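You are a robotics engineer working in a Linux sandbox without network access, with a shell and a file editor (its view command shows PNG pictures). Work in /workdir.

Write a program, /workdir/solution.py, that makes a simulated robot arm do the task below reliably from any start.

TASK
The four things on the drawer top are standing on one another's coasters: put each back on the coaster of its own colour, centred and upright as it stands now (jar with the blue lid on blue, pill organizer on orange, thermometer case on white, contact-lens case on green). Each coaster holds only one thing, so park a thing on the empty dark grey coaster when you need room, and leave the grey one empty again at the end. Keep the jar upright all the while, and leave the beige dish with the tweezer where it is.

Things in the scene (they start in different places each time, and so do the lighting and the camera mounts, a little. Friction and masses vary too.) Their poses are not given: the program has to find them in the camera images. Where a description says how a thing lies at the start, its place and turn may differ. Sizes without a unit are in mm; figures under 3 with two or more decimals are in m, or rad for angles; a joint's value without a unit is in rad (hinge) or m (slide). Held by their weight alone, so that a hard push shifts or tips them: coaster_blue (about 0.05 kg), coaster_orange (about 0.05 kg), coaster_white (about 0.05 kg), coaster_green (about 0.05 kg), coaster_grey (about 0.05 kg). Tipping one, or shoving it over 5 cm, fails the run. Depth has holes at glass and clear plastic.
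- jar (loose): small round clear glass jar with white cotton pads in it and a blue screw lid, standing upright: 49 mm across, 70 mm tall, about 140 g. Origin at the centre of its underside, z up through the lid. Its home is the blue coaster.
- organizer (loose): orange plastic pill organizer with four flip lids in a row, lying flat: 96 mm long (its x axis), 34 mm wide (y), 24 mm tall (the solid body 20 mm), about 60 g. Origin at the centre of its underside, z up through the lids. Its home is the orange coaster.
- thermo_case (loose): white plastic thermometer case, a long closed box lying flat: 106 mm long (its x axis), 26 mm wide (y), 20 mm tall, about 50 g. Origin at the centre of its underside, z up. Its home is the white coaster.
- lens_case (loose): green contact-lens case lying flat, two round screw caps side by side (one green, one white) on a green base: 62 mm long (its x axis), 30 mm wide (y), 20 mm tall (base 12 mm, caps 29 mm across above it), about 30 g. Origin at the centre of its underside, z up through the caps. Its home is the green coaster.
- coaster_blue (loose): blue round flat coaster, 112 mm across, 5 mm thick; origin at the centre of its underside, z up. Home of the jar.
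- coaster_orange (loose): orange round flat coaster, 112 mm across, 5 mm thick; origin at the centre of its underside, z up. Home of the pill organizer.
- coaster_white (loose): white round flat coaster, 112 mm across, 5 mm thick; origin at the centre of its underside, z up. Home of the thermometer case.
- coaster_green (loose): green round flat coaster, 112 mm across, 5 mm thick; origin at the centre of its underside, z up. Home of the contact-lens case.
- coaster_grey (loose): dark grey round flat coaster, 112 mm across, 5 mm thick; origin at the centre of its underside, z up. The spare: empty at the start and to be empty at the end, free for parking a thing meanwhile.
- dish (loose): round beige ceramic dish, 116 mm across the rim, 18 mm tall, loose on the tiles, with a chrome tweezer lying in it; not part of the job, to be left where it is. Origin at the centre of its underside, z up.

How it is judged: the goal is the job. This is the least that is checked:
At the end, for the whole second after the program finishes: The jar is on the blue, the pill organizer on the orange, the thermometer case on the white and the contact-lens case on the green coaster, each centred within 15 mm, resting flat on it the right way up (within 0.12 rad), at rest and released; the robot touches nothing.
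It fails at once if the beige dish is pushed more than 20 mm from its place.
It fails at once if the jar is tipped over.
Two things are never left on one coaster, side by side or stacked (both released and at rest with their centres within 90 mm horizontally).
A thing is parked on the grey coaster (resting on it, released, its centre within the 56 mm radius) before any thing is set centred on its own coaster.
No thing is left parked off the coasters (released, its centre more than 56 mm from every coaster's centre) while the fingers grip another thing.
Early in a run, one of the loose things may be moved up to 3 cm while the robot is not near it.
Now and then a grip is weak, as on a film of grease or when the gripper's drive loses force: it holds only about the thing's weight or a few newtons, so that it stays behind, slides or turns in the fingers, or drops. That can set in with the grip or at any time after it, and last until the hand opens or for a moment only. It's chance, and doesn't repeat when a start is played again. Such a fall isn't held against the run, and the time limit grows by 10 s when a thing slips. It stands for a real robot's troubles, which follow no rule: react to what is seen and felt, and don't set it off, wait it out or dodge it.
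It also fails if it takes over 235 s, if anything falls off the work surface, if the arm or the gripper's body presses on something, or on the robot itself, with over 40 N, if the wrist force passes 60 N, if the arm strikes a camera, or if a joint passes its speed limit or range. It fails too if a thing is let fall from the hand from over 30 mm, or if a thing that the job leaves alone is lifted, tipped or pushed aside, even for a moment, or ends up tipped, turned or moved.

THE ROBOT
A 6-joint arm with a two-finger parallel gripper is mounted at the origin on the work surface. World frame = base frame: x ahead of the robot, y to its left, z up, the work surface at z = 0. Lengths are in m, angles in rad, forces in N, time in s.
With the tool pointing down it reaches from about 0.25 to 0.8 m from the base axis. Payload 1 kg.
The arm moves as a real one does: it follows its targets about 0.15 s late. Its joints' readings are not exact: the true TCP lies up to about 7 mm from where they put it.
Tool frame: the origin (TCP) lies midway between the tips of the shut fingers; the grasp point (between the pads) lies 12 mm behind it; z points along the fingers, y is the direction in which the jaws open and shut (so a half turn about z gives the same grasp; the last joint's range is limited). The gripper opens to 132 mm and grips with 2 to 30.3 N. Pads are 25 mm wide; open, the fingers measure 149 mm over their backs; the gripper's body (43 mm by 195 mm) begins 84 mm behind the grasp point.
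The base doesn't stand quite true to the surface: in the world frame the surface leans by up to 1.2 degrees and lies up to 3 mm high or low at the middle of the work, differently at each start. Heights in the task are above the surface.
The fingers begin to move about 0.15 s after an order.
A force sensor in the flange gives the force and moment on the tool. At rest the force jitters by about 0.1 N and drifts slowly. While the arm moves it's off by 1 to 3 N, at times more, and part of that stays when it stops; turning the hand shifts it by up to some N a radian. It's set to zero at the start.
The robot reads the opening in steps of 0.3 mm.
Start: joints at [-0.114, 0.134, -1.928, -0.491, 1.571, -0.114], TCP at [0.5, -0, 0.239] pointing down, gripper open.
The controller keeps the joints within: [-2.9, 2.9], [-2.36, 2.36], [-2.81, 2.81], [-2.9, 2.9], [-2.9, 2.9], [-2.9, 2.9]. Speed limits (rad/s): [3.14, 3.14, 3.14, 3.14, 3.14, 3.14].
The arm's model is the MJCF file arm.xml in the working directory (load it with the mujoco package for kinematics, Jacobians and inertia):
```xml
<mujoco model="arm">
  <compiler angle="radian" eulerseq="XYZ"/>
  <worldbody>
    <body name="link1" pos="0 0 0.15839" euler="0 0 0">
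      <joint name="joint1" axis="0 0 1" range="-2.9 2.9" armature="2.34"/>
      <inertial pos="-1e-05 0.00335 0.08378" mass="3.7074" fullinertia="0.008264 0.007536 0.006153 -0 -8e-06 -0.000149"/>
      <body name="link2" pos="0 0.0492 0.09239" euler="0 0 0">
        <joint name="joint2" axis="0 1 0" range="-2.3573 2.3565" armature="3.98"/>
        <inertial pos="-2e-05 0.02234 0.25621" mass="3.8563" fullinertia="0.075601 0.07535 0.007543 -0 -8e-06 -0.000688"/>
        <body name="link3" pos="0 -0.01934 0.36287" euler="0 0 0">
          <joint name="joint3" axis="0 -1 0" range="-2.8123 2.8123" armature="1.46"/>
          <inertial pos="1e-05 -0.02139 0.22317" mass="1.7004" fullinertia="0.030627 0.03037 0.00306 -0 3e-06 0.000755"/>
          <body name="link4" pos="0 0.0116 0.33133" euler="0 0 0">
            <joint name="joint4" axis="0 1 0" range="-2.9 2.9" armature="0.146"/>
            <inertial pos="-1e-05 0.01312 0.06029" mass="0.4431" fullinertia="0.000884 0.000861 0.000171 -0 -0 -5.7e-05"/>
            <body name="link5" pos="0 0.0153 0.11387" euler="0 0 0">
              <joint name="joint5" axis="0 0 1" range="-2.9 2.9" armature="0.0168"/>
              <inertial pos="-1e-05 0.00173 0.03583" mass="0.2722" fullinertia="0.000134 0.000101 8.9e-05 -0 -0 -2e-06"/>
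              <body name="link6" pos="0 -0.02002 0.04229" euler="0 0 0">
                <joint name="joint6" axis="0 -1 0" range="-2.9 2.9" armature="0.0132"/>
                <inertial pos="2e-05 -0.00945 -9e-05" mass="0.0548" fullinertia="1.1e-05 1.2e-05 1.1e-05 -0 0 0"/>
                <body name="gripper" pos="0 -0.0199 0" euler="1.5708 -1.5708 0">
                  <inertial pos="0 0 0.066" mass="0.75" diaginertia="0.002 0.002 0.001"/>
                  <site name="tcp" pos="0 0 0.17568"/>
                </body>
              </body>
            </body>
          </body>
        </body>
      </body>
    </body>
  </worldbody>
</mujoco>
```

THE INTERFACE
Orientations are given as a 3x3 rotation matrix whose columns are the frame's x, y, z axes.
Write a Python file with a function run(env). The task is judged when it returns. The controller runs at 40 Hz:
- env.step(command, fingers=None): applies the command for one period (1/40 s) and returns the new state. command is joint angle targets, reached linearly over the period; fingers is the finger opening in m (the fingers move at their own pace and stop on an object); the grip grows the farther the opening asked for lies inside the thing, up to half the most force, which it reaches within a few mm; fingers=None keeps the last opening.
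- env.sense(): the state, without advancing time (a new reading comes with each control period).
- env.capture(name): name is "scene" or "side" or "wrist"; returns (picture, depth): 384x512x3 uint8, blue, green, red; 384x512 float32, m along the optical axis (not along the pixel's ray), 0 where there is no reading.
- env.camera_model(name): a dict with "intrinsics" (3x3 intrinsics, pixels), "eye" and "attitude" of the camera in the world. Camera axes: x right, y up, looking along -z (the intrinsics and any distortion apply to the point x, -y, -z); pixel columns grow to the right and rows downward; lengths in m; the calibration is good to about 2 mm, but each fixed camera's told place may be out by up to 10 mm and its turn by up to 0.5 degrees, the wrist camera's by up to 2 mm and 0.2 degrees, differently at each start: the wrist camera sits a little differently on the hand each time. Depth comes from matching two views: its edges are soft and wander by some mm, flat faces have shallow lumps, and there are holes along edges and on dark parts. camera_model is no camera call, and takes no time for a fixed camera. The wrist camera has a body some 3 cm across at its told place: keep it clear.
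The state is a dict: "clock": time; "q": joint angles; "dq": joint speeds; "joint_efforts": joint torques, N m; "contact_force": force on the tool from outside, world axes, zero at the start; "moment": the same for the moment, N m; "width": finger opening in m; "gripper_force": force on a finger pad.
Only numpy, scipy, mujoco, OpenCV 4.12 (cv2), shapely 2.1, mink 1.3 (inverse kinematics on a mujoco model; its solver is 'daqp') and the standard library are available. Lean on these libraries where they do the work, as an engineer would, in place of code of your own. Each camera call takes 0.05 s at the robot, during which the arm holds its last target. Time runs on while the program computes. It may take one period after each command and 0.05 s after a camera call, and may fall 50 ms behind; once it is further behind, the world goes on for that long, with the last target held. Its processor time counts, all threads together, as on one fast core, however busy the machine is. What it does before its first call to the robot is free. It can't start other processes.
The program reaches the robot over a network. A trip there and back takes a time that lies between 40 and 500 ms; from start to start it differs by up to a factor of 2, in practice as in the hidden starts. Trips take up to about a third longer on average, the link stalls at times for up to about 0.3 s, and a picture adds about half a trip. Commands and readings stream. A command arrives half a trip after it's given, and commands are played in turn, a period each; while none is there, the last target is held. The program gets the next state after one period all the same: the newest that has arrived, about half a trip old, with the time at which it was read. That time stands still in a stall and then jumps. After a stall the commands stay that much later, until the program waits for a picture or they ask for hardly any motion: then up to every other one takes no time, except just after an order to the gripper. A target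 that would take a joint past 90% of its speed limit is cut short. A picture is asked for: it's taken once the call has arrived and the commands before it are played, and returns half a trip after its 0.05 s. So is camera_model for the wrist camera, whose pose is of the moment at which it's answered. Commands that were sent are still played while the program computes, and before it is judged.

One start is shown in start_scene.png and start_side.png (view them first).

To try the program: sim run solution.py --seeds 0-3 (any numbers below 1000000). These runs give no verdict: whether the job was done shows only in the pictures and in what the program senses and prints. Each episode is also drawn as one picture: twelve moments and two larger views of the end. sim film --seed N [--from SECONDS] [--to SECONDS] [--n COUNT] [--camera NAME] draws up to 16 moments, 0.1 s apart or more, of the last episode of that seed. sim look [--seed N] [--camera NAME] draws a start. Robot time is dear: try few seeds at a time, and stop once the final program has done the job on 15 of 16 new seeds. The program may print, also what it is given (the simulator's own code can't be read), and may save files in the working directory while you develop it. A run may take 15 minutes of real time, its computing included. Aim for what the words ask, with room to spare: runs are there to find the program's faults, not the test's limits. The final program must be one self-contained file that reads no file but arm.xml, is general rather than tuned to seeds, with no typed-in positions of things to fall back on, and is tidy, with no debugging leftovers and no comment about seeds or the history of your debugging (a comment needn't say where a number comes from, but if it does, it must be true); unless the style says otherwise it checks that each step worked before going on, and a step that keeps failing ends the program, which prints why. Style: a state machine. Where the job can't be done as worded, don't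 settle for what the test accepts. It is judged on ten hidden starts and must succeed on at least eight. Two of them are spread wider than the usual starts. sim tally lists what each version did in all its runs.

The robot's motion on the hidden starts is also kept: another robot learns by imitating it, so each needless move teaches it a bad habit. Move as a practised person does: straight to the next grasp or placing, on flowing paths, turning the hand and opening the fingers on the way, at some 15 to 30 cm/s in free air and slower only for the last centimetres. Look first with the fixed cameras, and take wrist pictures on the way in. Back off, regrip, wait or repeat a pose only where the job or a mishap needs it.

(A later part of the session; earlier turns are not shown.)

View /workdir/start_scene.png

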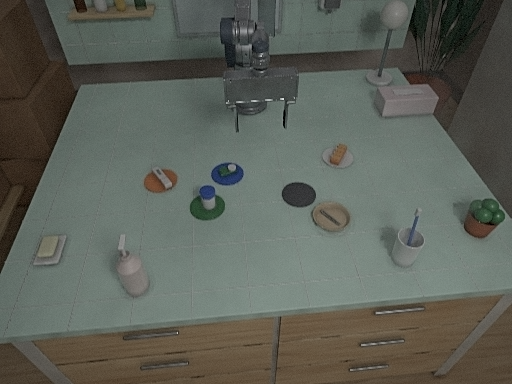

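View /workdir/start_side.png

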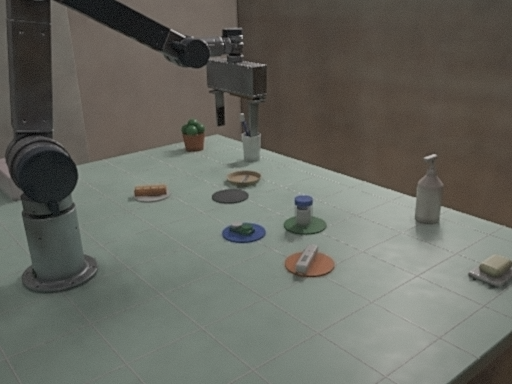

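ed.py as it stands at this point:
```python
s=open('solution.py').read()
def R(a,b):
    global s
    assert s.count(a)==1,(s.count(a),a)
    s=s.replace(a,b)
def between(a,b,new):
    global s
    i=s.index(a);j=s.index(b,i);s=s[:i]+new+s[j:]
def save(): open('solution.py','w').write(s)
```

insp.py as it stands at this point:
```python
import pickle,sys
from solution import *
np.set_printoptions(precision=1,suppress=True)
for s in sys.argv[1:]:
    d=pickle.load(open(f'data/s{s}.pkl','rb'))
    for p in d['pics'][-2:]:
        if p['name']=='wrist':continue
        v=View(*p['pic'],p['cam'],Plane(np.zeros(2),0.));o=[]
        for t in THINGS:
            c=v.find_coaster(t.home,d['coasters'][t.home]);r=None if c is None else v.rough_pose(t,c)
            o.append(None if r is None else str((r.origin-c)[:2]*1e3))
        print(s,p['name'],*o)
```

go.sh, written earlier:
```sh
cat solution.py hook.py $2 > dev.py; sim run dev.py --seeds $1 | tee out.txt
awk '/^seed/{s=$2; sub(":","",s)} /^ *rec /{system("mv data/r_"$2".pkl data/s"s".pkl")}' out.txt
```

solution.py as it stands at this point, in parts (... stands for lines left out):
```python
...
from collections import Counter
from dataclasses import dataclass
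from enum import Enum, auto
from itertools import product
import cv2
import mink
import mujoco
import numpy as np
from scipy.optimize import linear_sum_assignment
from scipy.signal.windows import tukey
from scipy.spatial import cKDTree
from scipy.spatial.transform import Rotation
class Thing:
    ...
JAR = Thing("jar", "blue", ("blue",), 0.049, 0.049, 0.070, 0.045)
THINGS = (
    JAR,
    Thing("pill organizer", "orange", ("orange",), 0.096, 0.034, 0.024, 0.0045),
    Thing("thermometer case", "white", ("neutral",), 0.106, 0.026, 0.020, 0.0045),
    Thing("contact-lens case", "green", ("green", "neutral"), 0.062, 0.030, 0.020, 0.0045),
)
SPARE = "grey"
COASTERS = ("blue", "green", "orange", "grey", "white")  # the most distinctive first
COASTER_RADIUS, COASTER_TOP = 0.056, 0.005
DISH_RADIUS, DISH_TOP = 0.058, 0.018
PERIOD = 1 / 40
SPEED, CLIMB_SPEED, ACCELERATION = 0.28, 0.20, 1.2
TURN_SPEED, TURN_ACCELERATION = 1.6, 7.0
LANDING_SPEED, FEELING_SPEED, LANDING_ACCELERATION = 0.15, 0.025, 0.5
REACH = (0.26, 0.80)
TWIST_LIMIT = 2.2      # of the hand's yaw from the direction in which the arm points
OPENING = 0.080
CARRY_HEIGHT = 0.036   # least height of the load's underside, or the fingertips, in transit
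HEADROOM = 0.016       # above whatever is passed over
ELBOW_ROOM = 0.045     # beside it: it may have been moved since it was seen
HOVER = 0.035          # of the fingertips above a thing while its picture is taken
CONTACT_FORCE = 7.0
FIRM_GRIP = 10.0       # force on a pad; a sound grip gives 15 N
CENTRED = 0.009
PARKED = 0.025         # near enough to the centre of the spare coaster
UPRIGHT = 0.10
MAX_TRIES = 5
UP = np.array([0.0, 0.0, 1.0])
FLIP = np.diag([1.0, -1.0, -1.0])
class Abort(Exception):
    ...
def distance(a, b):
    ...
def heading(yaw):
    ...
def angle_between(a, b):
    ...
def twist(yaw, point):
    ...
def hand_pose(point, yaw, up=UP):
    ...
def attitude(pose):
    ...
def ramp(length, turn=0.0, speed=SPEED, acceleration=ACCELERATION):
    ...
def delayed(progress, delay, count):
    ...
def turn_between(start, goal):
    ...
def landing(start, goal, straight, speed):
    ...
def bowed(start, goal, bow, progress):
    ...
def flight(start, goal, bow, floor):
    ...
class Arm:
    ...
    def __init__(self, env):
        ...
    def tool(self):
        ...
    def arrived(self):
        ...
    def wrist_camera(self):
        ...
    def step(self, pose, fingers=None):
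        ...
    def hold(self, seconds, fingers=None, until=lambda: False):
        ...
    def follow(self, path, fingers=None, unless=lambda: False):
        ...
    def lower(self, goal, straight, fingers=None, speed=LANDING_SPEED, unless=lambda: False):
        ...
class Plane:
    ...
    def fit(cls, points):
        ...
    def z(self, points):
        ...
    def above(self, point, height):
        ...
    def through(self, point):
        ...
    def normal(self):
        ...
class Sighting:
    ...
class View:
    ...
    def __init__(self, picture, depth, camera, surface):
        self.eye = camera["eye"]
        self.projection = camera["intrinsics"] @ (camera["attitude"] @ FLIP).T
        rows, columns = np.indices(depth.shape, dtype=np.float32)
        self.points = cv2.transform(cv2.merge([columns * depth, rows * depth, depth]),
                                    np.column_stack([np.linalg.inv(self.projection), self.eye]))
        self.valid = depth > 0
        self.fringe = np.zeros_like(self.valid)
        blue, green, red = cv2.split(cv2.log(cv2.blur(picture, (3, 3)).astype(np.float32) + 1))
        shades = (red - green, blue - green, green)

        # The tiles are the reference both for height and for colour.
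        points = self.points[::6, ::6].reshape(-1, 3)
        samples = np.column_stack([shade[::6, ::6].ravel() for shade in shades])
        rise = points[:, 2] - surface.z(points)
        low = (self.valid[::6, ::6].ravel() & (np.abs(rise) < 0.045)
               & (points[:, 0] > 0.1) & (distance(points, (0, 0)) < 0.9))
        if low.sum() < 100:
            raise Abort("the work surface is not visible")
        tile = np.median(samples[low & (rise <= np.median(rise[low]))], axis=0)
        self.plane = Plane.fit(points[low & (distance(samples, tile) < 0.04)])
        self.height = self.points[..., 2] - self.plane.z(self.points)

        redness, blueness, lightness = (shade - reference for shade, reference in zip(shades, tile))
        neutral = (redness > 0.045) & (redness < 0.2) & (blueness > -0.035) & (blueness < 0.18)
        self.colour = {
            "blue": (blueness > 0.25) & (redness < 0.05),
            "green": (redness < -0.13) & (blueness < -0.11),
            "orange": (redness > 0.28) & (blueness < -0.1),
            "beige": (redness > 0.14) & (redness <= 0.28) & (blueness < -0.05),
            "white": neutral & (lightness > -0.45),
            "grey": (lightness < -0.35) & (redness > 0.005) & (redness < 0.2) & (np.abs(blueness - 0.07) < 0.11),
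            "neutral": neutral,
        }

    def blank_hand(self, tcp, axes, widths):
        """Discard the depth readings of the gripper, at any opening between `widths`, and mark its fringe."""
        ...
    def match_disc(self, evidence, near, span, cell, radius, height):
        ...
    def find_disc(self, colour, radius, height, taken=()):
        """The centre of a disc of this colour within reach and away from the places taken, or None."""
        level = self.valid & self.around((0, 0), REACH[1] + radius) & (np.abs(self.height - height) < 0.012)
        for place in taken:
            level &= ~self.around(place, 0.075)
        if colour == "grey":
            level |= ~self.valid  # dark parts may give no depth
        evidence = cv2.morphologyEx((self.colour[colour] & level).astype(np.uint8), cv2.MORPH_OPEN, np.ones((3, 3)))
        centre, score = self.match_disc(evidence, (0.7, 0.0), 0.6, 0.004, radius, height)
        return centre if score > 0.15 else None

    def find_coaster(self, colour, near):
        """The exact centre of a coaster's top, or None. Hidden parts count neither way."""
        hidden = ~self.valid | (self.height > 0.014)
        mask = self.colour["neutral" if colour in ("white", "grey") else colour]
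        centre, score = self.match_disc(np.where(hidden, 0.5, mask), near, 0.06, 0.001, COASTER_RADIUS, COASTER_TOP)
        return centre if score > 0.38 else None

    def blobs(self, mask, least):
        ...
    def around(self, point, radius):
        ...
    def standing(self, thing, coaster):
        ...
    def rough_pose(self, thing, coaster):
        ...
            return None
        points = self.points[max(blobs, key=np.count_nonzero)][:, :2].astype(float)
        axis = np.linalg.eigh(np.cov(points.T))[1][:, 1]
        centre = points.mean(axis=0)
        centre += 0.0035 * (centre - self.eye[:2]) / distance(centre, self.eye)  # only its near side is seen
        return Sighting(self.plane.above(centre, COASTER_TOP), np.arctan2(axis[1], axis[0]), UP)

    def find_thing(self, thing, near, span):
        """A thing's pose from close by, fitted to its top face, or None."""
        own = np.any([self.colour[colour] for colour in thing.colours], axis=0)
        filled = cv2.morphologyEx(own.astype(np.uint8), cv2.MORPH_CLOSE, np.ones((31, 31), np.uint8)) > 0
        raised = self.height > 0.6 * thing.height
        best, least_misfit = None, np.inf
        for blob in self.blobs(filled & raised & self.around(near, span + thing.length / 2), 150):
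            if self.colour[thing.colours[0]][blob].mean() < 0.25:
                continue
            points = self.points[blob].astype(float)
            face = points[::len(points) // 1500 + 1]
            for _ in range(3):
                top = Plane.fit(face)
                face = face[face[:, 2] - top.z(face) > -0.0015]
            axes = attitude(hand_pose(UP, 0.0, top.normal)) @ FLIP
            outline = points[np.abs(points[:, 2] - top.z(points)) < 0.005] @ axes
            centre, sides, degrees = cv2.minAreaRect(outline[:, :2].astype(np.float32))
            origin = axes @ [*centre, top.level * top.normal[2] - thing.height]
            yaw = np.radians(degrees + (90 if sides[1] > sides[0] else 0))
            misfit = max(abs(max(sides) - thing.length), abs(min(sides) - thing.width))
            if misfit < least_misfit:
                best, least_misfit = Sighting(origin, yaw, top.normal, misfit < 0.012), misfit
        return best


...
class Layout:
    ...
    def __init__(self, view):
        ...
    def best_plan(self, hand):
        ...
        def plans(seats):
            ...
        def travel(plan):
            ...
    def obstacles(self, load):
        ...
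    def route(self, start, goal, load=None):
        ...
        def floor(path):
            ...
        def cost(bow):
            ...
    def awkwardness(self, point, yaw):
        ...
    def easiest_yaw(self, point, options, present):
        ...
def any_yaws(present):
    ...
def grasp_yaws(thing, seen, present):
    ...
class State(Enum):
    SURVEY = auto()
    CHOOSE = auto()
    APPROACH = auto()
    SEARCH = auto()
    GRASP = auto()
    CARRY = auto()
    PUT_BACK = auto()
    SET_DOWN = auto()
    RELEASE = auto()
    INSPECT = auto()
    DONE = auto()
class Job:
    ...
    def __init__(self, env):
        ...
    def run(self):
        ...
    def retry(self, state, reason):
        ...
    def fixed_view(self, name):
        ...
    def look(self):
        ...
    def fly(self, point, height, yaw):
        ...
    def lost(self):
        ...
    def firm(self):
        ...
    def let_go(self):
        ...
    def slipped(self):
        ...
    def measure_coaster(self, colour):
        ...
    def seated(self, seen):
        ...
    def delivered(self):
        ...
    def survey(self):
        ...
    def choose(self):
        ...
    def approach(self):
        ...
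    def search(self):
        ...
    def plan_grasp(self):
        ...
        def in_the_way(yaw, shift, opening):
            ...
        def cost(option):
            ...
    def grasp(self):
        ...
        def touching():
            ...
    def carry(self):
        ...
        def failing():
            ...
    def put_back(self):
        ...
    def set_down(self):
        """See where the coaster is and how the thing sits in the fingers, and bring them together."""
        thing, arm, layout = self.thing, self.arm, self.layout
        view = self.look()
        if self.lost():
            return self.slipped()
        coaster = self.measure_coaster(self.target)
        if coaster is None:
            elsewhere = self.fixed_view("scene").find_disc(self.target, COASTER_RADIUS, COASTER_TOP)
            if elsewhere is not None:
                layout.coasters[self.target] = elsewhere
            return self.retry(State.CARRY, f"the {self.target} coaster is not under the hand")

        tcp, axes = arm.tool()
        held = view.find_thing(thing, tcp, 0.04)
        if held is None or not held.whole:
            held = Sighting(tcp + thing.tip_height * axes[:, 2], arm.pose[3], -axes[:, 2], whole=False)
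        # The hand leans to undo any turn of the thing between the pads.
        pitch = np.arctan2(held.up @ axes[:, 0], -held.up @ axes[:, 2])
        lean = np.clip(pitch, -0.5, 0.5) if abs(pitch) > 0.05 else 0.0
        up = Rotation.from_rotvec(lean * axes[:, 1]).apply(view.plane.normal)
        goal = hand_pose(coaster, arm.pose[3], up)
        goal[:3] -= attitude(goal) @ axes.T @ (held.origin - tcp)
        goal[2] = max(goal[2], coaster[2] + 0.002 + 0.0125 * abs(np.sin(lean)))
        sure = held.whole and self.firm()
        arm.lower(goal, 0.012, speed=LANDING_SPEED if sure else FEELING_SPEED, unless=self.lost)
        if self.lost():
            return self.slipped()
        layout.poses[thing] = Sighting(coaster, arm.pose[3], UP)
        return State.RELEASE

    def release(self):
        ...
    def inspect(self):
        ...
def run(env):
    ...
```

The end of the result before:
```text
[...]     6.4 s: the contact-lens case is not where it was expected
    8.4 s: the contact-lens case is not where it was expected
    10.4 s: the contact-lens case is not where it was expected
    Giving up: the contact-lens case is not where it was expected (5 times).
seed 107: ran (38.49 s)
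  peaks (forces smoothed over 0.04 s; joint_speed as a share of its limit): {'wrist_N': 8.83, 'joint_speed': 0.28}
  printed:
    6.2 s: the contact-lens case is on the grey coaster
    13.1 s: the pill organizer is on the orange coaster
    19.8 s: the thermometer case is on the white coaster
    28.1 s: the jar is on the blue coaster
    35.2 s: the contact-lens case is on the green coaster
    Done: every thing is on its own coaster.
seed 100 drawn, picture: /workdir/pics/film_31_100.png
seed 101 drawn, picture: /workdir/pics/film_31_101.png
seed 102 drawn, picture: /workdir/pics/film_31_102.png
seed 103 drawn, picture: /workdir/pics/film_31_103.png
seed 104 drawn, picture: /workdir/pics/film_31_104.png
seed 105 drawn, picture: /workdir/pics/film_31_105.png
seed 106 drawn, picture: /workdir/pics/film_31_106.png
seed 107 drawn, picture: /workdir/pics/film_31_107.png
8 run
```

```bash
cd /workdir; bash go.sh 106 | tail -4; python - <<'E'
import pickle
from solution import *
np.set_printoptions(precision=3,suppress=True)
d=pickle.load(open('data/s106.pkl','rb'));T=[]
for p in d['pics'][1:3]:
    v=View(*p['pic'],p['cam'],Plane(*p['surf']));im=p['pic'][0];o=im.copy();o[v.colour['green']]=0,255,0;o[v.colour['neutral']]=255,0,255;o[~v.valid]=0
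    T.append(np.vstack([im,o]))
for s in (2,14):
    p=pickle.load(open(f'data/s{s}.pkl','rb'))['pics'][0];v=View(*p['pic'],p['cam'],Plane(*p['surf']));L=Layout(v)
    print(v.find_disc('white',.056,.005,[L.dish,*L.coasters.values()]),L.coasters['white']);im=p['pic'][0];o=im.copy();o[v.colour['white']]=255,0,255;T.append(np.vstack([im,o]))
cv2.imwrite('pics/i.png',np.hstack(T))
E
```

View /workdir/pics/i.png

```text
    Giving up: the contact-lens case is not where it was expected (5 times).
    rec 14988
seed 106 drawn, picture: /workdir/pics/film_32_106.png
1 run
[0.124 0.58  0.013] [0.572 0.176 0.007]
[ 0.112  0.58  -0.005] [ 0.396  0.348 -0.002]
```

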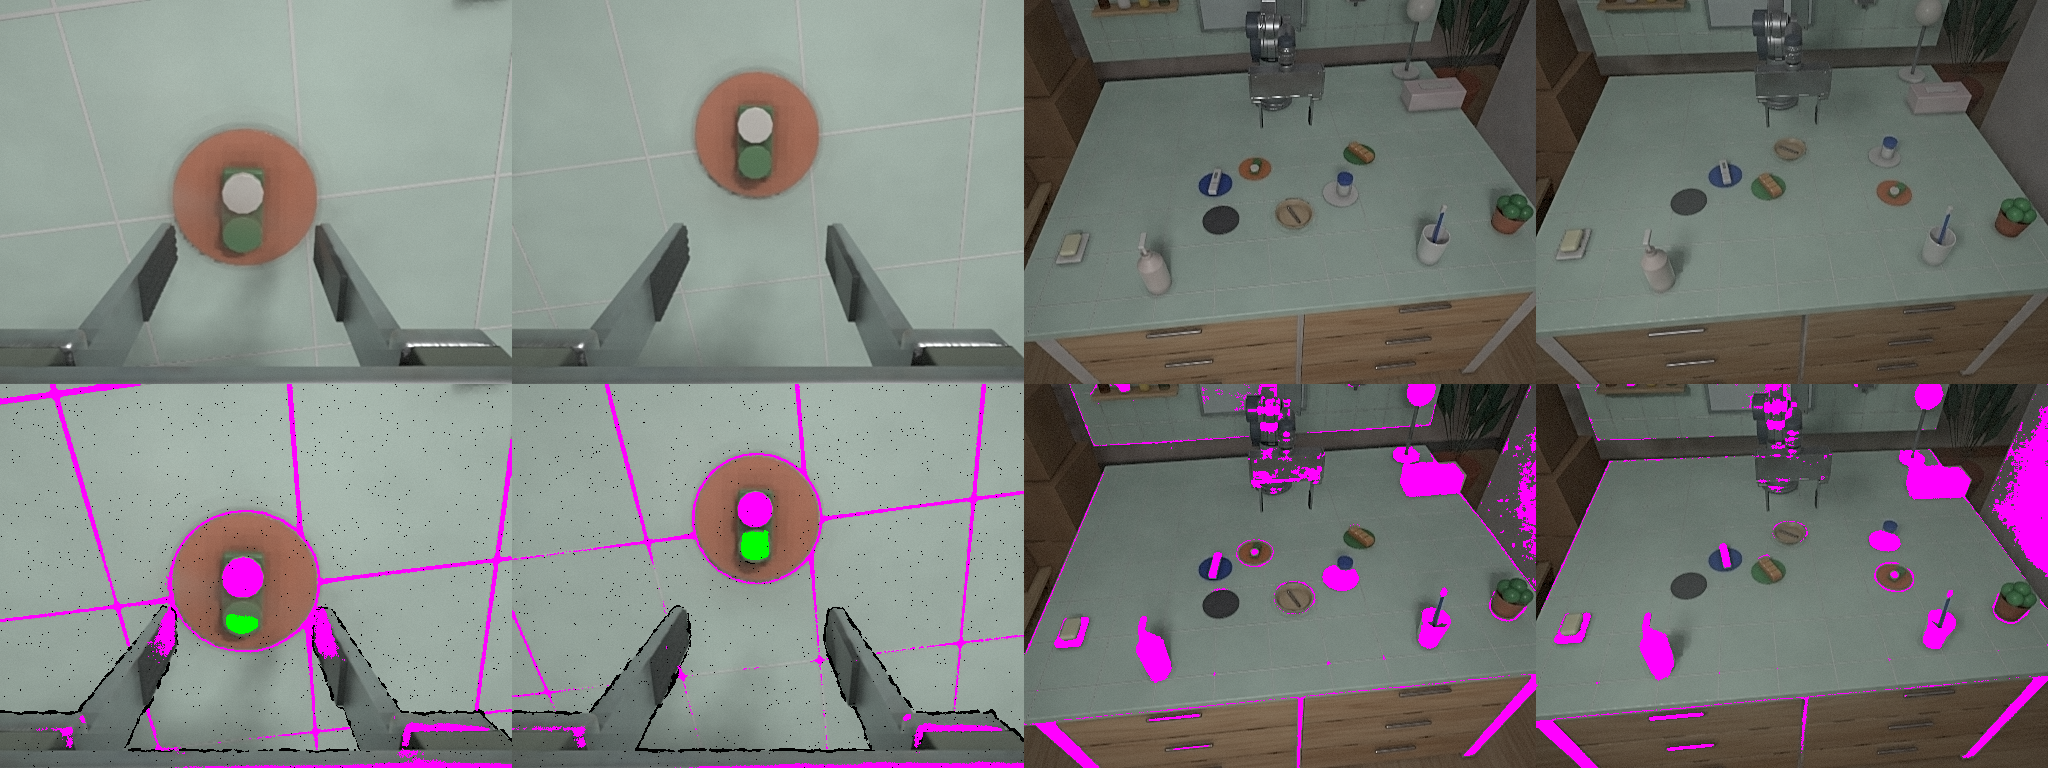

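```bash
cd /workdir; cat > e7.py <<'E'
from ed import *
R('''"blue": (blueness > 0.25) & (redness < 0.05),''','''"blue": (blueness > 0.17) & (redness < 0.05),''')
R("(redness < -0.13) & (blueness < -0.11)","(redness < -0.06) & (blueness < -0.06)")
R('''            "neutral": neutral,
        }
''','''            "neutral": neutral,
        }
        # Lenient versions, for when place or shape already single a thing out: gloss washes colours out.
        self.tint = dict(self.colour, white=neutral, grey=neutral, orange=(redness > 0.17) & (blueness < -0.05))
''')
R("(0.7, 0.0), 0.6,","(REACH[1], 0.0), 0.6,")
R("a disc of this colour within reach and away","a disc of this colour in front of the robot, away")
R('''        mask = self.colour["neutral" if colour in ("white", "grey") else colour]
        centre, score = self.match_disc(np.where(hidden, 0.5, mask), near,''','''        evidence = np.where(hidden, 0.5, self.tint[colour])
        centre, score = self.match_disc(evidence, near,''')
between("    def find_thing","\n\n# -----",'''    def fit_top(self, thing, blob):
        """The pose that puts the thing's top face on the top of a blob, and how far the sizes differ."""
        points = self.points[blob].astype(float)
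        face = points[::len(points) // 1500 + 1]
        for _ in range(3):
            top = Plane.fit(face)
            face = face[face[:, 2] - top.z(face) > -0.0015]
        axes = attitude(hand_pose(UP, 0.0, top.normal)) @ FLIP
        outline = points[np.abs(points[:, 2] - top.z(points)) < 0.005] @ axes
        centre, sides, degrees = cv2.minAreaRect(outline[:, :2].astype(np.float32))
        origin = axes @ [*centre, top.level * top.normal[2] - thing.height]
        yaw = np.radians(degrees + (90 if sides[1] > sides[0] else 0))
        misfit = max(abs(max(sides) - thing.length), abs(min(sides) - thing.width))
        return Sighting(origin, yaw, top.normal, misfit < 0.012), misfit

    def find_thing(self, thing, near, span):
        """A thing's pose from close by, or None. Height outlines it; colour parts it from what it touches."""
        def best_in(mask):
            fits = [self.fit_top(thing, blob) for blob in self.blobs(mask, 150)
                    if self.tint[thing.home][blob].mean() > 0.2]
            return min(fits, key=lambda fit: fit[1])[0] if fits else None

        raised = (self.height > 0.6 * thing.height) & self.around(near, span + thing.length / 2)
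        own = np.any([self.colour[colour] for colour in thing.colours], axis=0).astype(np.uint8)
        by_colour = best_in(raised & (cv2.morphologyEx(own, cv2.MORPH_CLOSE, np.ones((31, 31), np.uint8)) > 0))
        by_height = best_in(raised)
        return by_height if by_height is not None and by_height.whole else by_colour
''')
R("        goal = hand_pose(coaster, arm.pose[3], up)","        goal = hand_pose(coaster + 0.0006 * UP, arm.pose[3], up)")
save()
E
python e7.py; cat > replay.py <<'E'
import pickle,re
from solution import *
m=mujoco.MjModel.from_xml_path('arm.xml');D=mujoco.MjData(m)
md=View.match_disc;S=[]
def w(self,*a):c,s=md(self,*a);S.append(round(s,2));return c,s
View.match_disc=w
N=0;W=[];F=[]
for s in [*range(19),106]:
    d=pickle.load(open(f'data/s{s}.pkl','rb'));p=d['pics'][0];v=View(*p['pic'],p['cam'],Plane(*p['surf']));S.clear();L=Layout(v)
    v.find_disc('white',.056,.005,[L.dish,*L.coasters.values()]);print(s,S,[L.seats[t] for t in THINGS])
    for p in d['pics']:
        k=p['tag'].split(':')
        if p['name']!='wrist':continue
        v=View(*p['pic'],p['cam'],Plane(*p['surf']));D.qpos[:]=p['state']['q'];mujoco.mj_kinematics(m,D)
        v.blank_hand(D.site_xpos[0],D.site_xmat[0].reshape(3,3),(d['log'][p['i']-1][3]['width'],p['state']['width']))
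        r=v.find_thing([x for x in THINGS if x.name==k[1]][0],D.site_xpos[0],.04 if k[0] in('set_down','release') else .09);N+=1
        old=[n for n in d['notes'] if n.startswith('%.1f '%p['state']['clock']) and ' at ' in n]
        if r is None or not r.whole: print('    miss',k,p['state']['clock'])
        elif old:
            e=np.linalg.norm(np.array(re.search(r'at \[(.*?)\]',old[0])[1].split(),float)-r.origin*1e3)
            if e>2:print('    diff',k,round(e,1))
        if k[0] in('set_down','release') and not 8<=s<=12:
            e=distance(v.find_coaster(k[2],d['coasters'][k[2]]),d['coasters'][k[2]])*1e3;W.append(S[-1])
            if e>4 and k[2]!='grey':print('    coaster',k,round(e,1))
print(N,sorted(W)[:5])
E
python replay.py; python insp.py 0 1 2 3 4 5 6 7 13 14 15 16 17 18 | grep scene
```

```text
0 [0.76, 0.68, 0.62, 0.72, 0.65, 0.33, 0.05] ['green', 'white', 'blue', 'orange']
    diff ['set_down', 'contact-lens case', 'grey'] 2.5
    diff ['set_down', 'pill organizer', 'orange'] 2.7
1 [0.83, 0.71, 0.54, 0.54, 0.85, 0.54, 0.0] ['green', 'white', 'orange', 'blue']
    diff ['set_down', 'pill organizer', 'grey'] 2.4
    diff ['release', 'pill organizer', 'grey'] 2.7
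    diff ['release', 'pill organizer', 'orange'] 2.7
2 [0.85, 0.67, 0.31, 0.76, 0.87, 0.64, 0.03] ['white', 'green', 'blue', 'orange']
    diff ['approach', 'pill organizer', 'grey'] 3.3
    diff ['set_down', 'pill organizer', 'grey'] 2.3
    diff ['set_down', 'pill organizer', 'orange'] 2.8
    diff ['release', 'pill organizer', 'orange'] 2.3
3 [0.85, 0.8, 0.4, 0.69, 0.82, 0.65, 0.08] ['white', 'green', 'orange', 'blue']
    diff ['approach', 'pill organizer', 'orange'] 2.0
    diff ['release', 'pill organizer', 'orange'] 2.6
4 [0.81, 0.55, 0.6, 0.73, 0.8, 0.55, 0.0] ['green', 'white', 'blue', 'orange']
    diff ['set_down', 'pill organizer', 'orange'] 2.4
    diff ['release', 'pill organizer', 'orange'] 2.9
5 [0.88, 0.68, 0.57, 0.62, 0.79, 0.63, 0.05] ['white', 'green', 'orange', 'blue']
    diff ['approach', 'pill organizer', 'orange'] 2.7
    diff ['set_down', 'pill organizer', 'orange'] 3.0
    diff ['release', 'pill organizer', 'orange'] 2.4
    coaster ['set_down', 'thermometer case', 'white'] 4.5
6 [0.81, 0.61, 0.26, 0.62, 0.84, 0.67, 0.06] ['white', 'green', 'orange', 'blue']
    diff ['approach', 'pill organizer', 'grey'] 2.1
    diff ['set_down', 'pill organizer', 'grey'] 2.4
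    diff ['approach', 'pill organizer', 'orange'] 2.6
    diff ['release', 'pill organizer', 'orange'] 2.4
7 [0.85, 0.75, 0.6, 0.35, 0.89, 0.51, 0.0] ['green', 'white', 'orange', 'blue']
    diff ['approach', 'pill organizer', 'grey'] 2.0
    diff ['set_down', 'pill organizer', 'grey'] 2.3
    diff ['set_down', 'pill organizer', 'orange'] 2.4
    diff ['release', 'pill organizer', 'orange'] 2.4
8 [0.79, 0.38, 0.6, 0.6, 0.76, 0.36, 0.16] ['green', 'white', 'blue', 'orange']
    miss ['set_down', 'contact-lens case', 'grey'] 5.7583
9 [0.84, 0.67, 0.44, 0.73, 0.86, 0.62, 0.0] ['white', 'green', 'blue', 'orange']
    miss ['approach', 'jar', 'blue'] 16.575
    miss ['search', 'jar', 'blue'] 17.4667
    miss ['search', 'jar', 'blue'] 18.9
    miss ['search', 'jar', 'blue'] 19.7417
    miss ['search', 'jar', 'blue'] 20.6417
    miss ['search', 'jar', 'blue'] 21.5917
10 [0.71, 0.66, 0.64, 0.73, 0.87, 0.53, 0.12] ['green', 'white', 'blue', 'orange']
    diff ['approach', 'pill organizer', 'orange'] 2.6
    diff ['approach', 'pill organizer', 'orange'] 2.0
    diff ['set_down', 'pill organizer', 'orange'] 2.2
    diff ['release', 'pill organizer', 'orange'] 2.3
11 [0.85, 0.74, 0.55, 0.72, 0.91, 0.51, 0.0] ['green', 'white', 'orange', 'blue']
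    diff ['approach', 'pill organizer', 'grey'] 2.5
    diff ['set_down', 'pill organizer', 'grey'] 2.4
    diff ['release', 'pill organizer', 'grey'] 2.0
    diff ['approach', 'pill organizer', 'orange'] 2.2
    diff ['set_down', 'pill organizer', 'orange'] 2.2
    diff ['release', 'pill organizer', 'orange'] 2.6
12 [0.84, 0.49, 0.63, 0.77, 0.84, 0.54, 0.1] ['green', 'white', 'blue', 'orange']
    diff ['approach', 'pill organizer', 'orange'] 2.2
13 [0.82, 0.66, 0.33, 0.71, 0.83, 0.65, 0.0] ['white', 'green', 'blue', 'orange']
    diff ['approach', 'pill organizer', 'orange'] 2.2
    diff ['approach', 'pill organizer', 'orange'] 2.7
    diff ['set_down', 'pill organizer', 'orange'] 2.2
    coaster ['set_down', 'pill organizer', 'orange'] 4.5
    diff ['release', 'pill organizer', 'orange'] 2.2
    coaster ['set_down', 'jar', 'blue'] 4.1
14 [0.73, 0.71, 0.39, 0.72, 0.84, 0.69, 0.0] ['white', 'green', 'blue', 'orange']
    diff ['approach', 'pill organizer', 'orange'] 3.8
    diff ['set_down', 'pill organizer', 'orange'] 3.2
    diff ['release', 'pill organizer', 'orange'] 3.2
15 [0.85, 0.45, 0.38, 0.69, 0.88, 0.66, 0.0] ['white', 'green', 'blue', 'orange']
    diff ['approach', 'pill organizer', 'grey'] 2.8
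    diff ['set_down', 'pill organizer', 'grey'] 2.7
    diff ['release', 'pill organizer', 'grey'] 2.5
    diff ['approach', 'pill organizer', 'orange'] 2.5
    diff ['set_down', 'pill organizer', 'orange'] 3.8
    diff ['release', 'pill organizer', 'orange'] 3.5
16 [0.78, 0.58, 0.46, 0.75, 0.78, 0.67, 0.02] ['white', 'green', 'blue', 'orange']
    diff ['approach', 'pill organizer', 'grey'] 3.2
    diff ['set_down', 'pill organizer', 'grey'] 3.7
    diff ['release', 'pill organizer', 'grey'] 3.1
    diff ['approach', 'pill organizer', 'orange'] 3.2
    diff ['set_down', 'pill organizer', 'orange'] 3.3
    diff ['release', 'pill organizer', 'orange'] 3.1
17 [0.85, 0.63, 0.5, 0.78, 0.84, 0.45, 0.0] ['green', 'white', 'blue', 'orange']
    diff ['approach', 'pill organizer', 'orange'] 2.2
    diff ['set_down', 'pill organizer', 'orange'] 2.4
    diff ['release', 'pill organizer', 'orange'] 2.5
18 [0.78, 0.78, 0.37, 0.46, 0.86, 0.65, 0.09] ['white', 'green', 'orange', 'blue']
    diff ['set_down', 'pill organizer', 'grey'] 3.0
    diff ['release', 'pill organizer', 'grey'] 2.7
    diff ['set_down', 'pill organizer', 'orange'] 2.1
    diff ['release', 'pill organizer', 'orange'] 2.7
106 [0.84, 0.59, 0.56, 0.75, 0.88, 0.53, 0.0] ['green', 'white', 'blue', 'orange']
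341 [0.47, 0.5, 0.51, 0.51, 0.52]
0 scene [-1.5 -0.6] [-5.4  4.5] [0.1 0.5] [ 0.9 -1.9]
1 scene [-2.3  5. ] [-0.6  3.4] [5.3 3.8] [-5.9 -4.5]
2 scene [-5.5 -7.5] [-6.  -1.4] [6.6 1. ] [6.3 2.5]
3 scene [0.4 0.3] [-2.3 -2.8] [-2.1 -3.5] [ 1.5 -0.2]
4 scene [ 1.5 -1.5] [-1.2 -0.3] [ 1.5 -5.8] [-5.   5.1]
5 scene [-2.1 -0.3] [-3.8  0.7] [ 3.1 -7.1] [0.8 2.5]
6 scene [ 0.2 -0.1] [ 0.1 -0.3] [0.4 3.2] [ 3.8 -2.8]
7 scene [-0.6  1.5] [-5.6  1.3] [-2.4 -3.3] [-0.6  0.4]
13 scene [ 1.1 -0.7] [-1.5 -1.4] [ 2. -5.] [ 5.7 -0.9]
14 scene [-1.4 -1.9] [-4.1 -3.2] [3.6 5. ] [ 0.6 -0.8]
15 scene [-7.7 -1.8] [-4.6 -3.8] [0.8 5.4] [1.1 2.1]
16 scene [-5.  0.] [ 0.  -1.8] [3.1 0.5] [ 1.3 -0.6]
17 scene [-5.5  1.5] [-3.2  4.7] [1.5 3. ] [ 7.7 -3.4]
18 scene [-3.8 -3.1] [-6.2  8.7] [ 3.  -5.8] [-0.9 -2.4]
```

```bash
cd /workdir; cat > e8.py <<'E'
from ed import *
R('''        evidence = np.where(hidden, 0.5, self.tint[colour])
''','''        mask = self.tint[colour].astype(np.uint8)
        if colour in ("green", "orange"):  # their tints bleed past the rim
            mask = cv2.erode(mask, np.ones((3, 3), np.uint8))
        evidence = np.where(hidden, 0.5, mask)
''')
R("centre += 0.0035 *","centre += 0.002 *")
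R("coaster) > 0.011)","coaster) > 0.012)")
save()
E
python e8.py; python insp.py 0 1 2 3 4 5 6 7 13 14 15 16 17 18 | grep scene; python replay.py | grep -E "coaster|^341"; sim run solution.py --seeds 106
```

```text
0 scene [ 0.  -0.6] [-2.9  3.1] [1.6 0.7] [ 1.4 -1.6]
1 scene [-0.8  4.9] [2.8 2.8] [6.8 4.2] [ 1.6 -2.2]
2 scene [-4.  -7.3] [-1.5 -1.4] [8.  0.6] [2.7 3. ]
3 scene [ 1.8 -0.3] [-0.8 -2.1] [-0.7 -3.2] [0.9 0.3]
4 scene [ 2.9 -1.2] [ 4.3 -0.5] [ 3.  -5.7] [-1.7  3.5]
5 scene [-0.6 -0.4] [0.6 0.1] [ 4.6 -6.9] [0.3 2.4]
6 scene [ 1.6 -0.7] [ 1.5 -0.7] [1.8 2.6] [ 4.3 -2.9]
7 scene [0.9 1.6] [-3.3 -1.5] [-1.  -3.5] [-3.2 -0.3]
13 scene [ 2.6 -0.9] [ 4.  -3.5] [ 3.5 -4.5] [1.1 1.6]
14 scene [ 0.  -1.7] [-0.8 -3.8] [5.  4.4] [ 1.1 -0.8]
15 scene [-6.2 -1.8] [-0.1 -2.5] [2.1 4.6] [2.5 1.5]
16 scene [-3.5 -0.2] [ 5.4 -2.4] [4.6 0.5] [ 0.8 -0.4]
17 scene [-4.2  0.7] [0.2 2.2] [3. 3.] [ 1.1 -6. ]
18 scene [-2.3 -2.9] [-1.9  5. ] [ 4.3 -6.5] [-1.4 -3.1]
    coaster ['set_down', 'thermometer case', 'white'] 4.5
    coaster ['set_down', 'pill organizer', 'orange'] 5.8
    coaster ['set_down', 'jar', 'blue'] 4.1
341 [0.47, 0.5, 0.51, 0.51, 0.52]
seed 106: ran (42.97 s, 0.05 s of it while the program computed)
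  peaks (forces smoothed over 0.04 s; joint_speed as a share of its limit): {'wrist_N': 6.23, 'joint_speed': 0.36}
  printed:
    7.2 s: the contact-lens case is on the grey coaster
    13.4 s: the pill organizer is on the orange coaster
    17.7 s: the thermometer case slipped out of the fingers
    23.4 s: the thermometer case is on the white coaster
    30.9 s: the jar is on the blue coaster
    39.6 s: the contact-lens case is on the green coaster
    Done: every thing is on its own coaster.
seed 106 drawn, picture: /workdir/pics/film_33_106.png
1 run
```

```bash
cd /workdir; sim run solution.py --seeds 200-207 | tee f1.txt | grep -v " is on the "
```

```text
seed 200: ran (42.54 s)
  peaks (forces smoothed over 0.04 s; joint_speed as a share of its limit): {'wrist_N': 6.02, 'joint_speed': 0.55}
  printed:
    Done: every thing is on its own coaster.
seed 201: ran (41.7 s, 0.05 s of it while the program computed)
  peaks (forces smoothed over 0.04 s; joint_speed as a share of its limit): {'wrist_N': 9.61, 'joint_speed': 0.34}
  printed:
    4.6 s: the thermometer case slipped out of the fingers
    Done: every thing is on its own coaster.
seed 202: ran (42.7 s, 0.05 s of it while the program computed)
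  peaks (forces smoothed over 0.04 s; joint_speed as a share of its limit): {'wrist_N': 5.58, 'joint_speed': 0.58}
  printed:
    Done: every thing is on its own coaster.
seed 203: ran (50.71 s, 0.05 s of it while the program computed)
  peaks (forces smoothed over 0.04 s; joint_speed as a share of its limit): {'wrist_N': 6.71, 'joint_speed': 0.32}
  printed:
    Done: every thing is on its own coaster.
seed 204: ran (40.18 s)
  peaks (forces smoothed over 0.04 s; joint_speed as a share of its limit): {'wrist_N': 4.51, 'joint_speed': 0.32}
  printed:
    Done: every thing is on its own coaster.
seed 205: ran (43.68 s)
  peaks (forces smoothed over 0.04 s; joint_speed as a share of its limit): {'wrist_N': 5.31, 'joint_speed': 0.55}
  printed:
    4.7 s: the pill organizer slipped out of the fingers
    Done: every thing is on its own coaster.
seed 206: ran (44.38 s)
  peaks (forces smoothed over 0.04 s; joint_speed as a share of its limit): {'wrist_N': 5.01, 'joint_speed': 0.33}
  printed:
    Done: every thing is on its own coaster.
seed 207: ran (46.78 s)
  peaks (forces smoothed over 0.04 s; joint_speed as a share of its limit): {'wrist_N': 3.91, 'joint_speed': 0.38}
  printed:
    Done: every thing is on its own coaster.
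seed 200 drawn, picture: /workdir/pics/film_41_200.png
seed 201 drawn, picture: /workdir/pics/film_41_201.png
seed 202 drawn, picture: /workdir/pics/film_41_202.png
seed 203 drawn, picture: /workdir/pics/film_41_203.png
seed 204 drawn, picture: /workdir/pics/film_41_204.png
seed 205 drawn, picture: /workdir/pics/film_41_205.png
seed 206 drawn, picture: /workdir/pics/film_41_206.png
seed 207 drawn, picture: /workdir/pics/film_41_207.png
8 run
```

```bash
cd /workdir; sim run solution.py --seeds 208-215 | tee f2.txt | grep -v " is on the "; python - <<'E'
import cv2,glob,numpy as np
I=[]
for s in range(200,216):
    im=cv2.imread(glob.glob(f'pics/film_*_{s}.png')[0])[830:1080,700:1160].copy();cv2.putText(im,str(s),(5,240),0,.7,(0,0,255),2);I.append(im)
cv2.imwrite('pics/ends.png',np.vstack([np.hstack(I[i:i+4]) for i in range(0,16,4)]))
E
```

View /workdir/pics/ends.png

```text
seed 208: ran (46.02 s, 0.05 s of it while the program computed)
  peaks (forces smoothed over 0.04 s; joint_speed as a share of its limit): {'wrist_N': 5.85, 'joint_speed': 0.36}
  printed:
    37.5 s: the contact-lens case slipped out of the fingers
    Done: every thing is on its own coaster.
seed 209: ran (45.96 s, 0.05 s of it while the program computed)
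  peaks (forces smoothed over 0.04 s; joint_speed as a share of its limit): {'wrist_N': 5.73, 'joint_speed': 0.59}
  printed:
    Done: every thing is on its own coaster.
seed 210: ran (44.83 s, 0.05 s of it while the program computed)
  peaks (forces smoothed over 0.04 s; joint_speed as a share of its limit): {'wrist_N': 4.93, 'joint_speed': 0.62}
  printed:
    Done: every thing is on its own coaster.
seed 211: ran (46.32 s, 0.05 s of it while the program computed)
  peaks (forces smoothed over 0.04 s; joint_speed as a share of its limit): {'wrist_N': 4.36, 'joint_speed': 0.4}
  printed:
    Done: every thing is on its own coaster.
seed 212: ran (39.12 s)
  peaks (forces smoothed over 0.04 s; joint_speed as a share of its limit): {'wrist_N': 4.92, 'joint_speed': 0.65}
  printed:
    Done: every thing is on its own coaster.
seed 213: ran (40.51 s)
  peaks (forces smoothed over 0.04 s; joint_speed as a share of its limit): {'wrist_N': 4.6, 'joint_speed': 0.58}
  printed:
    Done: every thing is on its own coaster.
seed 214: ran (37.83 s)
  peaks (forces smoothed over 0.04 s; joint_speed as a share of its limit): {'wrist_N': 6.36, 'joint_speed': 0.44}
  printed:
    Done: every thing is on its own coaster.
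seed 215: ran (41.51 s, 0.05 s of it while the program computed)
  peaks (forces smoothed over 0.04 s; joint_speed as a share of its limit): {'wrist_N': 6.08, 'joint_speed': 0.36}
  printed:
    Done: every thing is on its own coaster.
seed 208 drawn, picture: /workdir/pics/film_49_208.png
seed 209 drawn, picture: /workdir/pics/film_49_209.png
seed 210 drawn, picture: /workdir/pics/film_49_210.png
seed 211 drawn, picture: /workdir/pics/film_49_211.png
seed 212 drawn, picture: /workdir/pics/film_49_212.png
seed 213 drawn, picture: /workdir/pics/film_49_213.png
seed 214 drawn, picture: /workdir/pics/film_49_214.png
seed 215 drawn, picture: /workdir/pics/film_49_215.png
8 run
```

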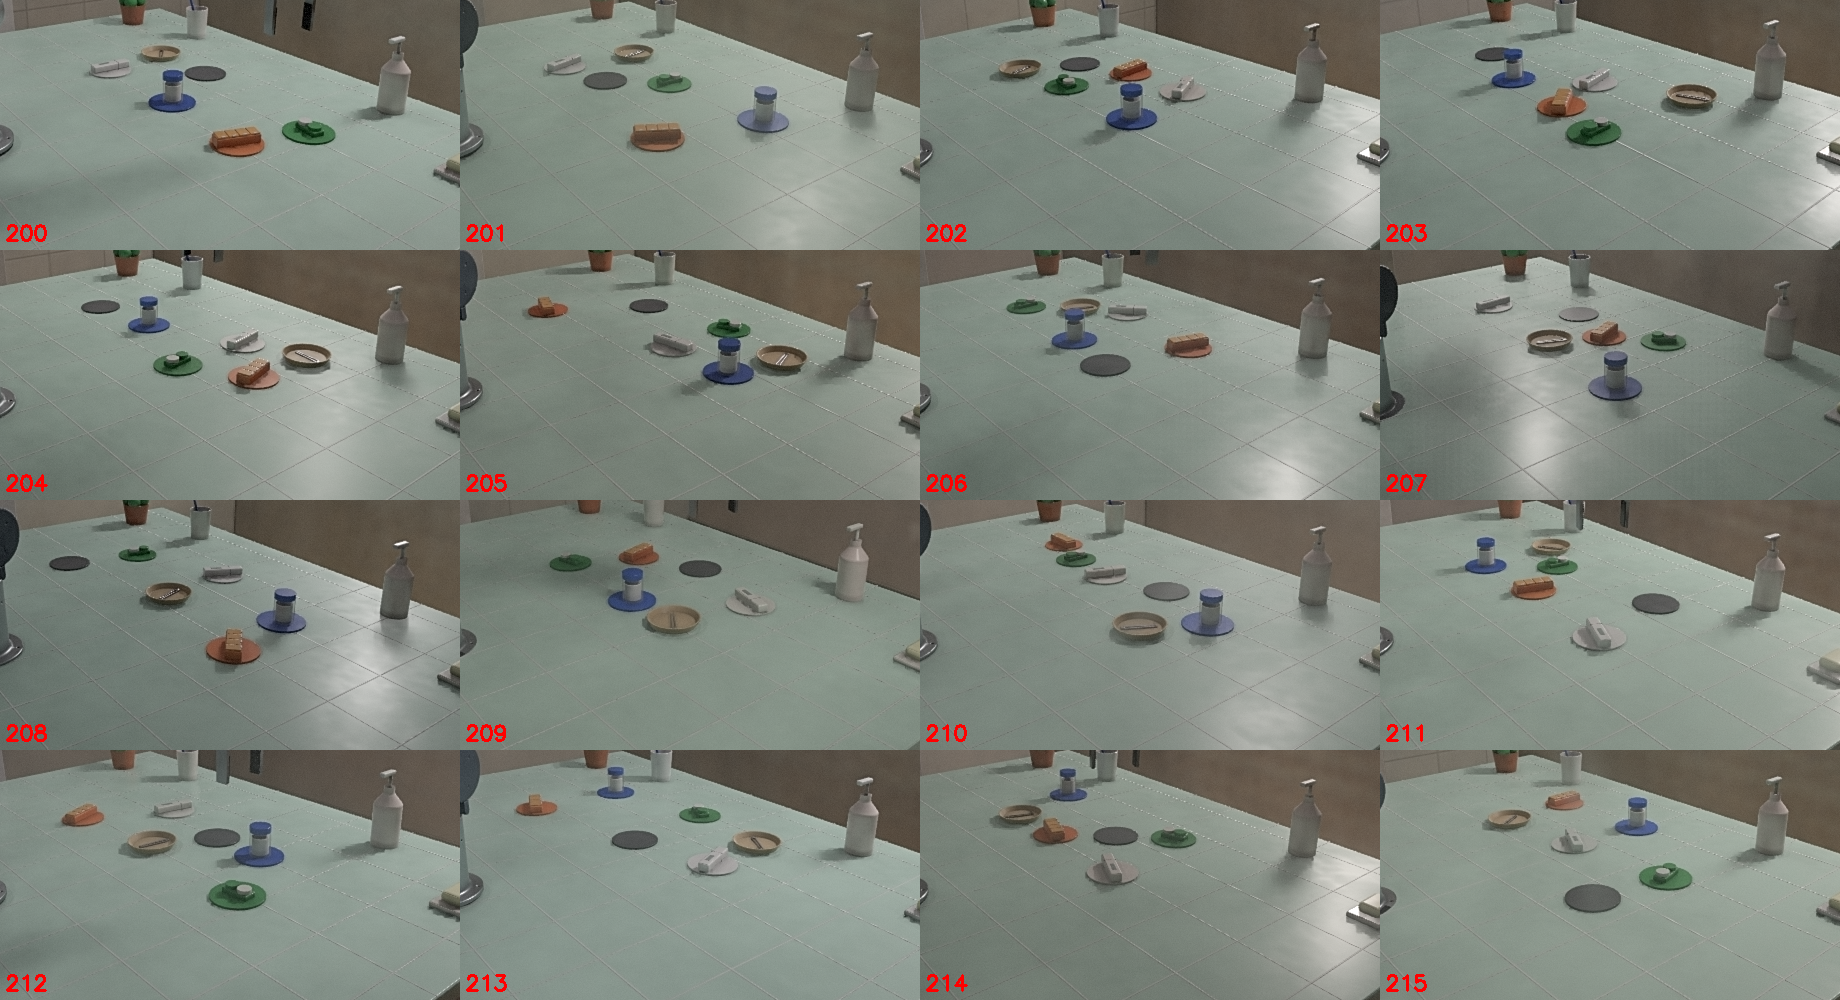

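```bash
cd /workdir; sim tally; grep -nE "print\(|open\(|seed|pickle" solution.py; awk 'length>120' solution.py; wc -l solution.py; mkdir -p dev; for f in *.py *.sh *.txt; do [ $f = solution.py ] || mv $f dev/; done; mv data dev/; rm -rf __pycache__; ls
```

```text
version 1, grab.py: 4 runs, on seeds 0-3; peak wrist force 0 N, highest fall 0 mm, largest shift of a thing to be left alone 0 mm
version 2, dev.py: 2 runs, on seeds 0-1; peak wrist force 5 N, highest fall 0 mm, largest shift of a thing to be left alone 1 mm
version 3, dev.py: 6 runs, on seeds 2-7; peak wrist force 5 N, highest fall 0 mm, largest shift of a thing to be left alone 2 mm
version 4, dev.py: 3 runs, on seeds 8-10; peak wrist force 7 N, highest fall 29 mm, largest shift of a thing to be left alone 5 mm
version 5, dev.py: 2 runs, on seeds 11-12; peak wrist force 9 N, highest fall 0 mm, largest shift of a thing to be left alone 0 mm
version 6, dev.py: 6 runs, on seeds 13-18; peak wrist force 7 N, highest fall 0 mm, largest shift of a thing to be left alone 2 mm
version 7, solution.py: 8 runs, on seeds 100-107; peak wrist force 15 N, highest fall 0 mm, largest shift of a thing to be left alone 1 mm
version 8, dev.py: 1 runs, on seeds 106; peak wrist force 2 N, highest fall 0 mm, largest shift of a thing to be left alone 0 mm
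version 9, solution.py as it stands: 17 runs, on seeds 106,200-215; peak wrist force 10 N, highest fall 0 mm, largest shift of a thing to be left alone 1 mm
571:        print(f"{self.arm.state['clock']:.1f} s: {reason}")
636:        print(f"{self.arm.state['clock']:.1f} s: the {self.thing.name} is on the {self.target} coaster")
822:        print("Done: every thing is on its own coaster.")
824:        print(f"Giving up: {reason}.")
824 solution.py
arm.xml
dev
pics
solution.py
start_scene.png
start_side.png
```

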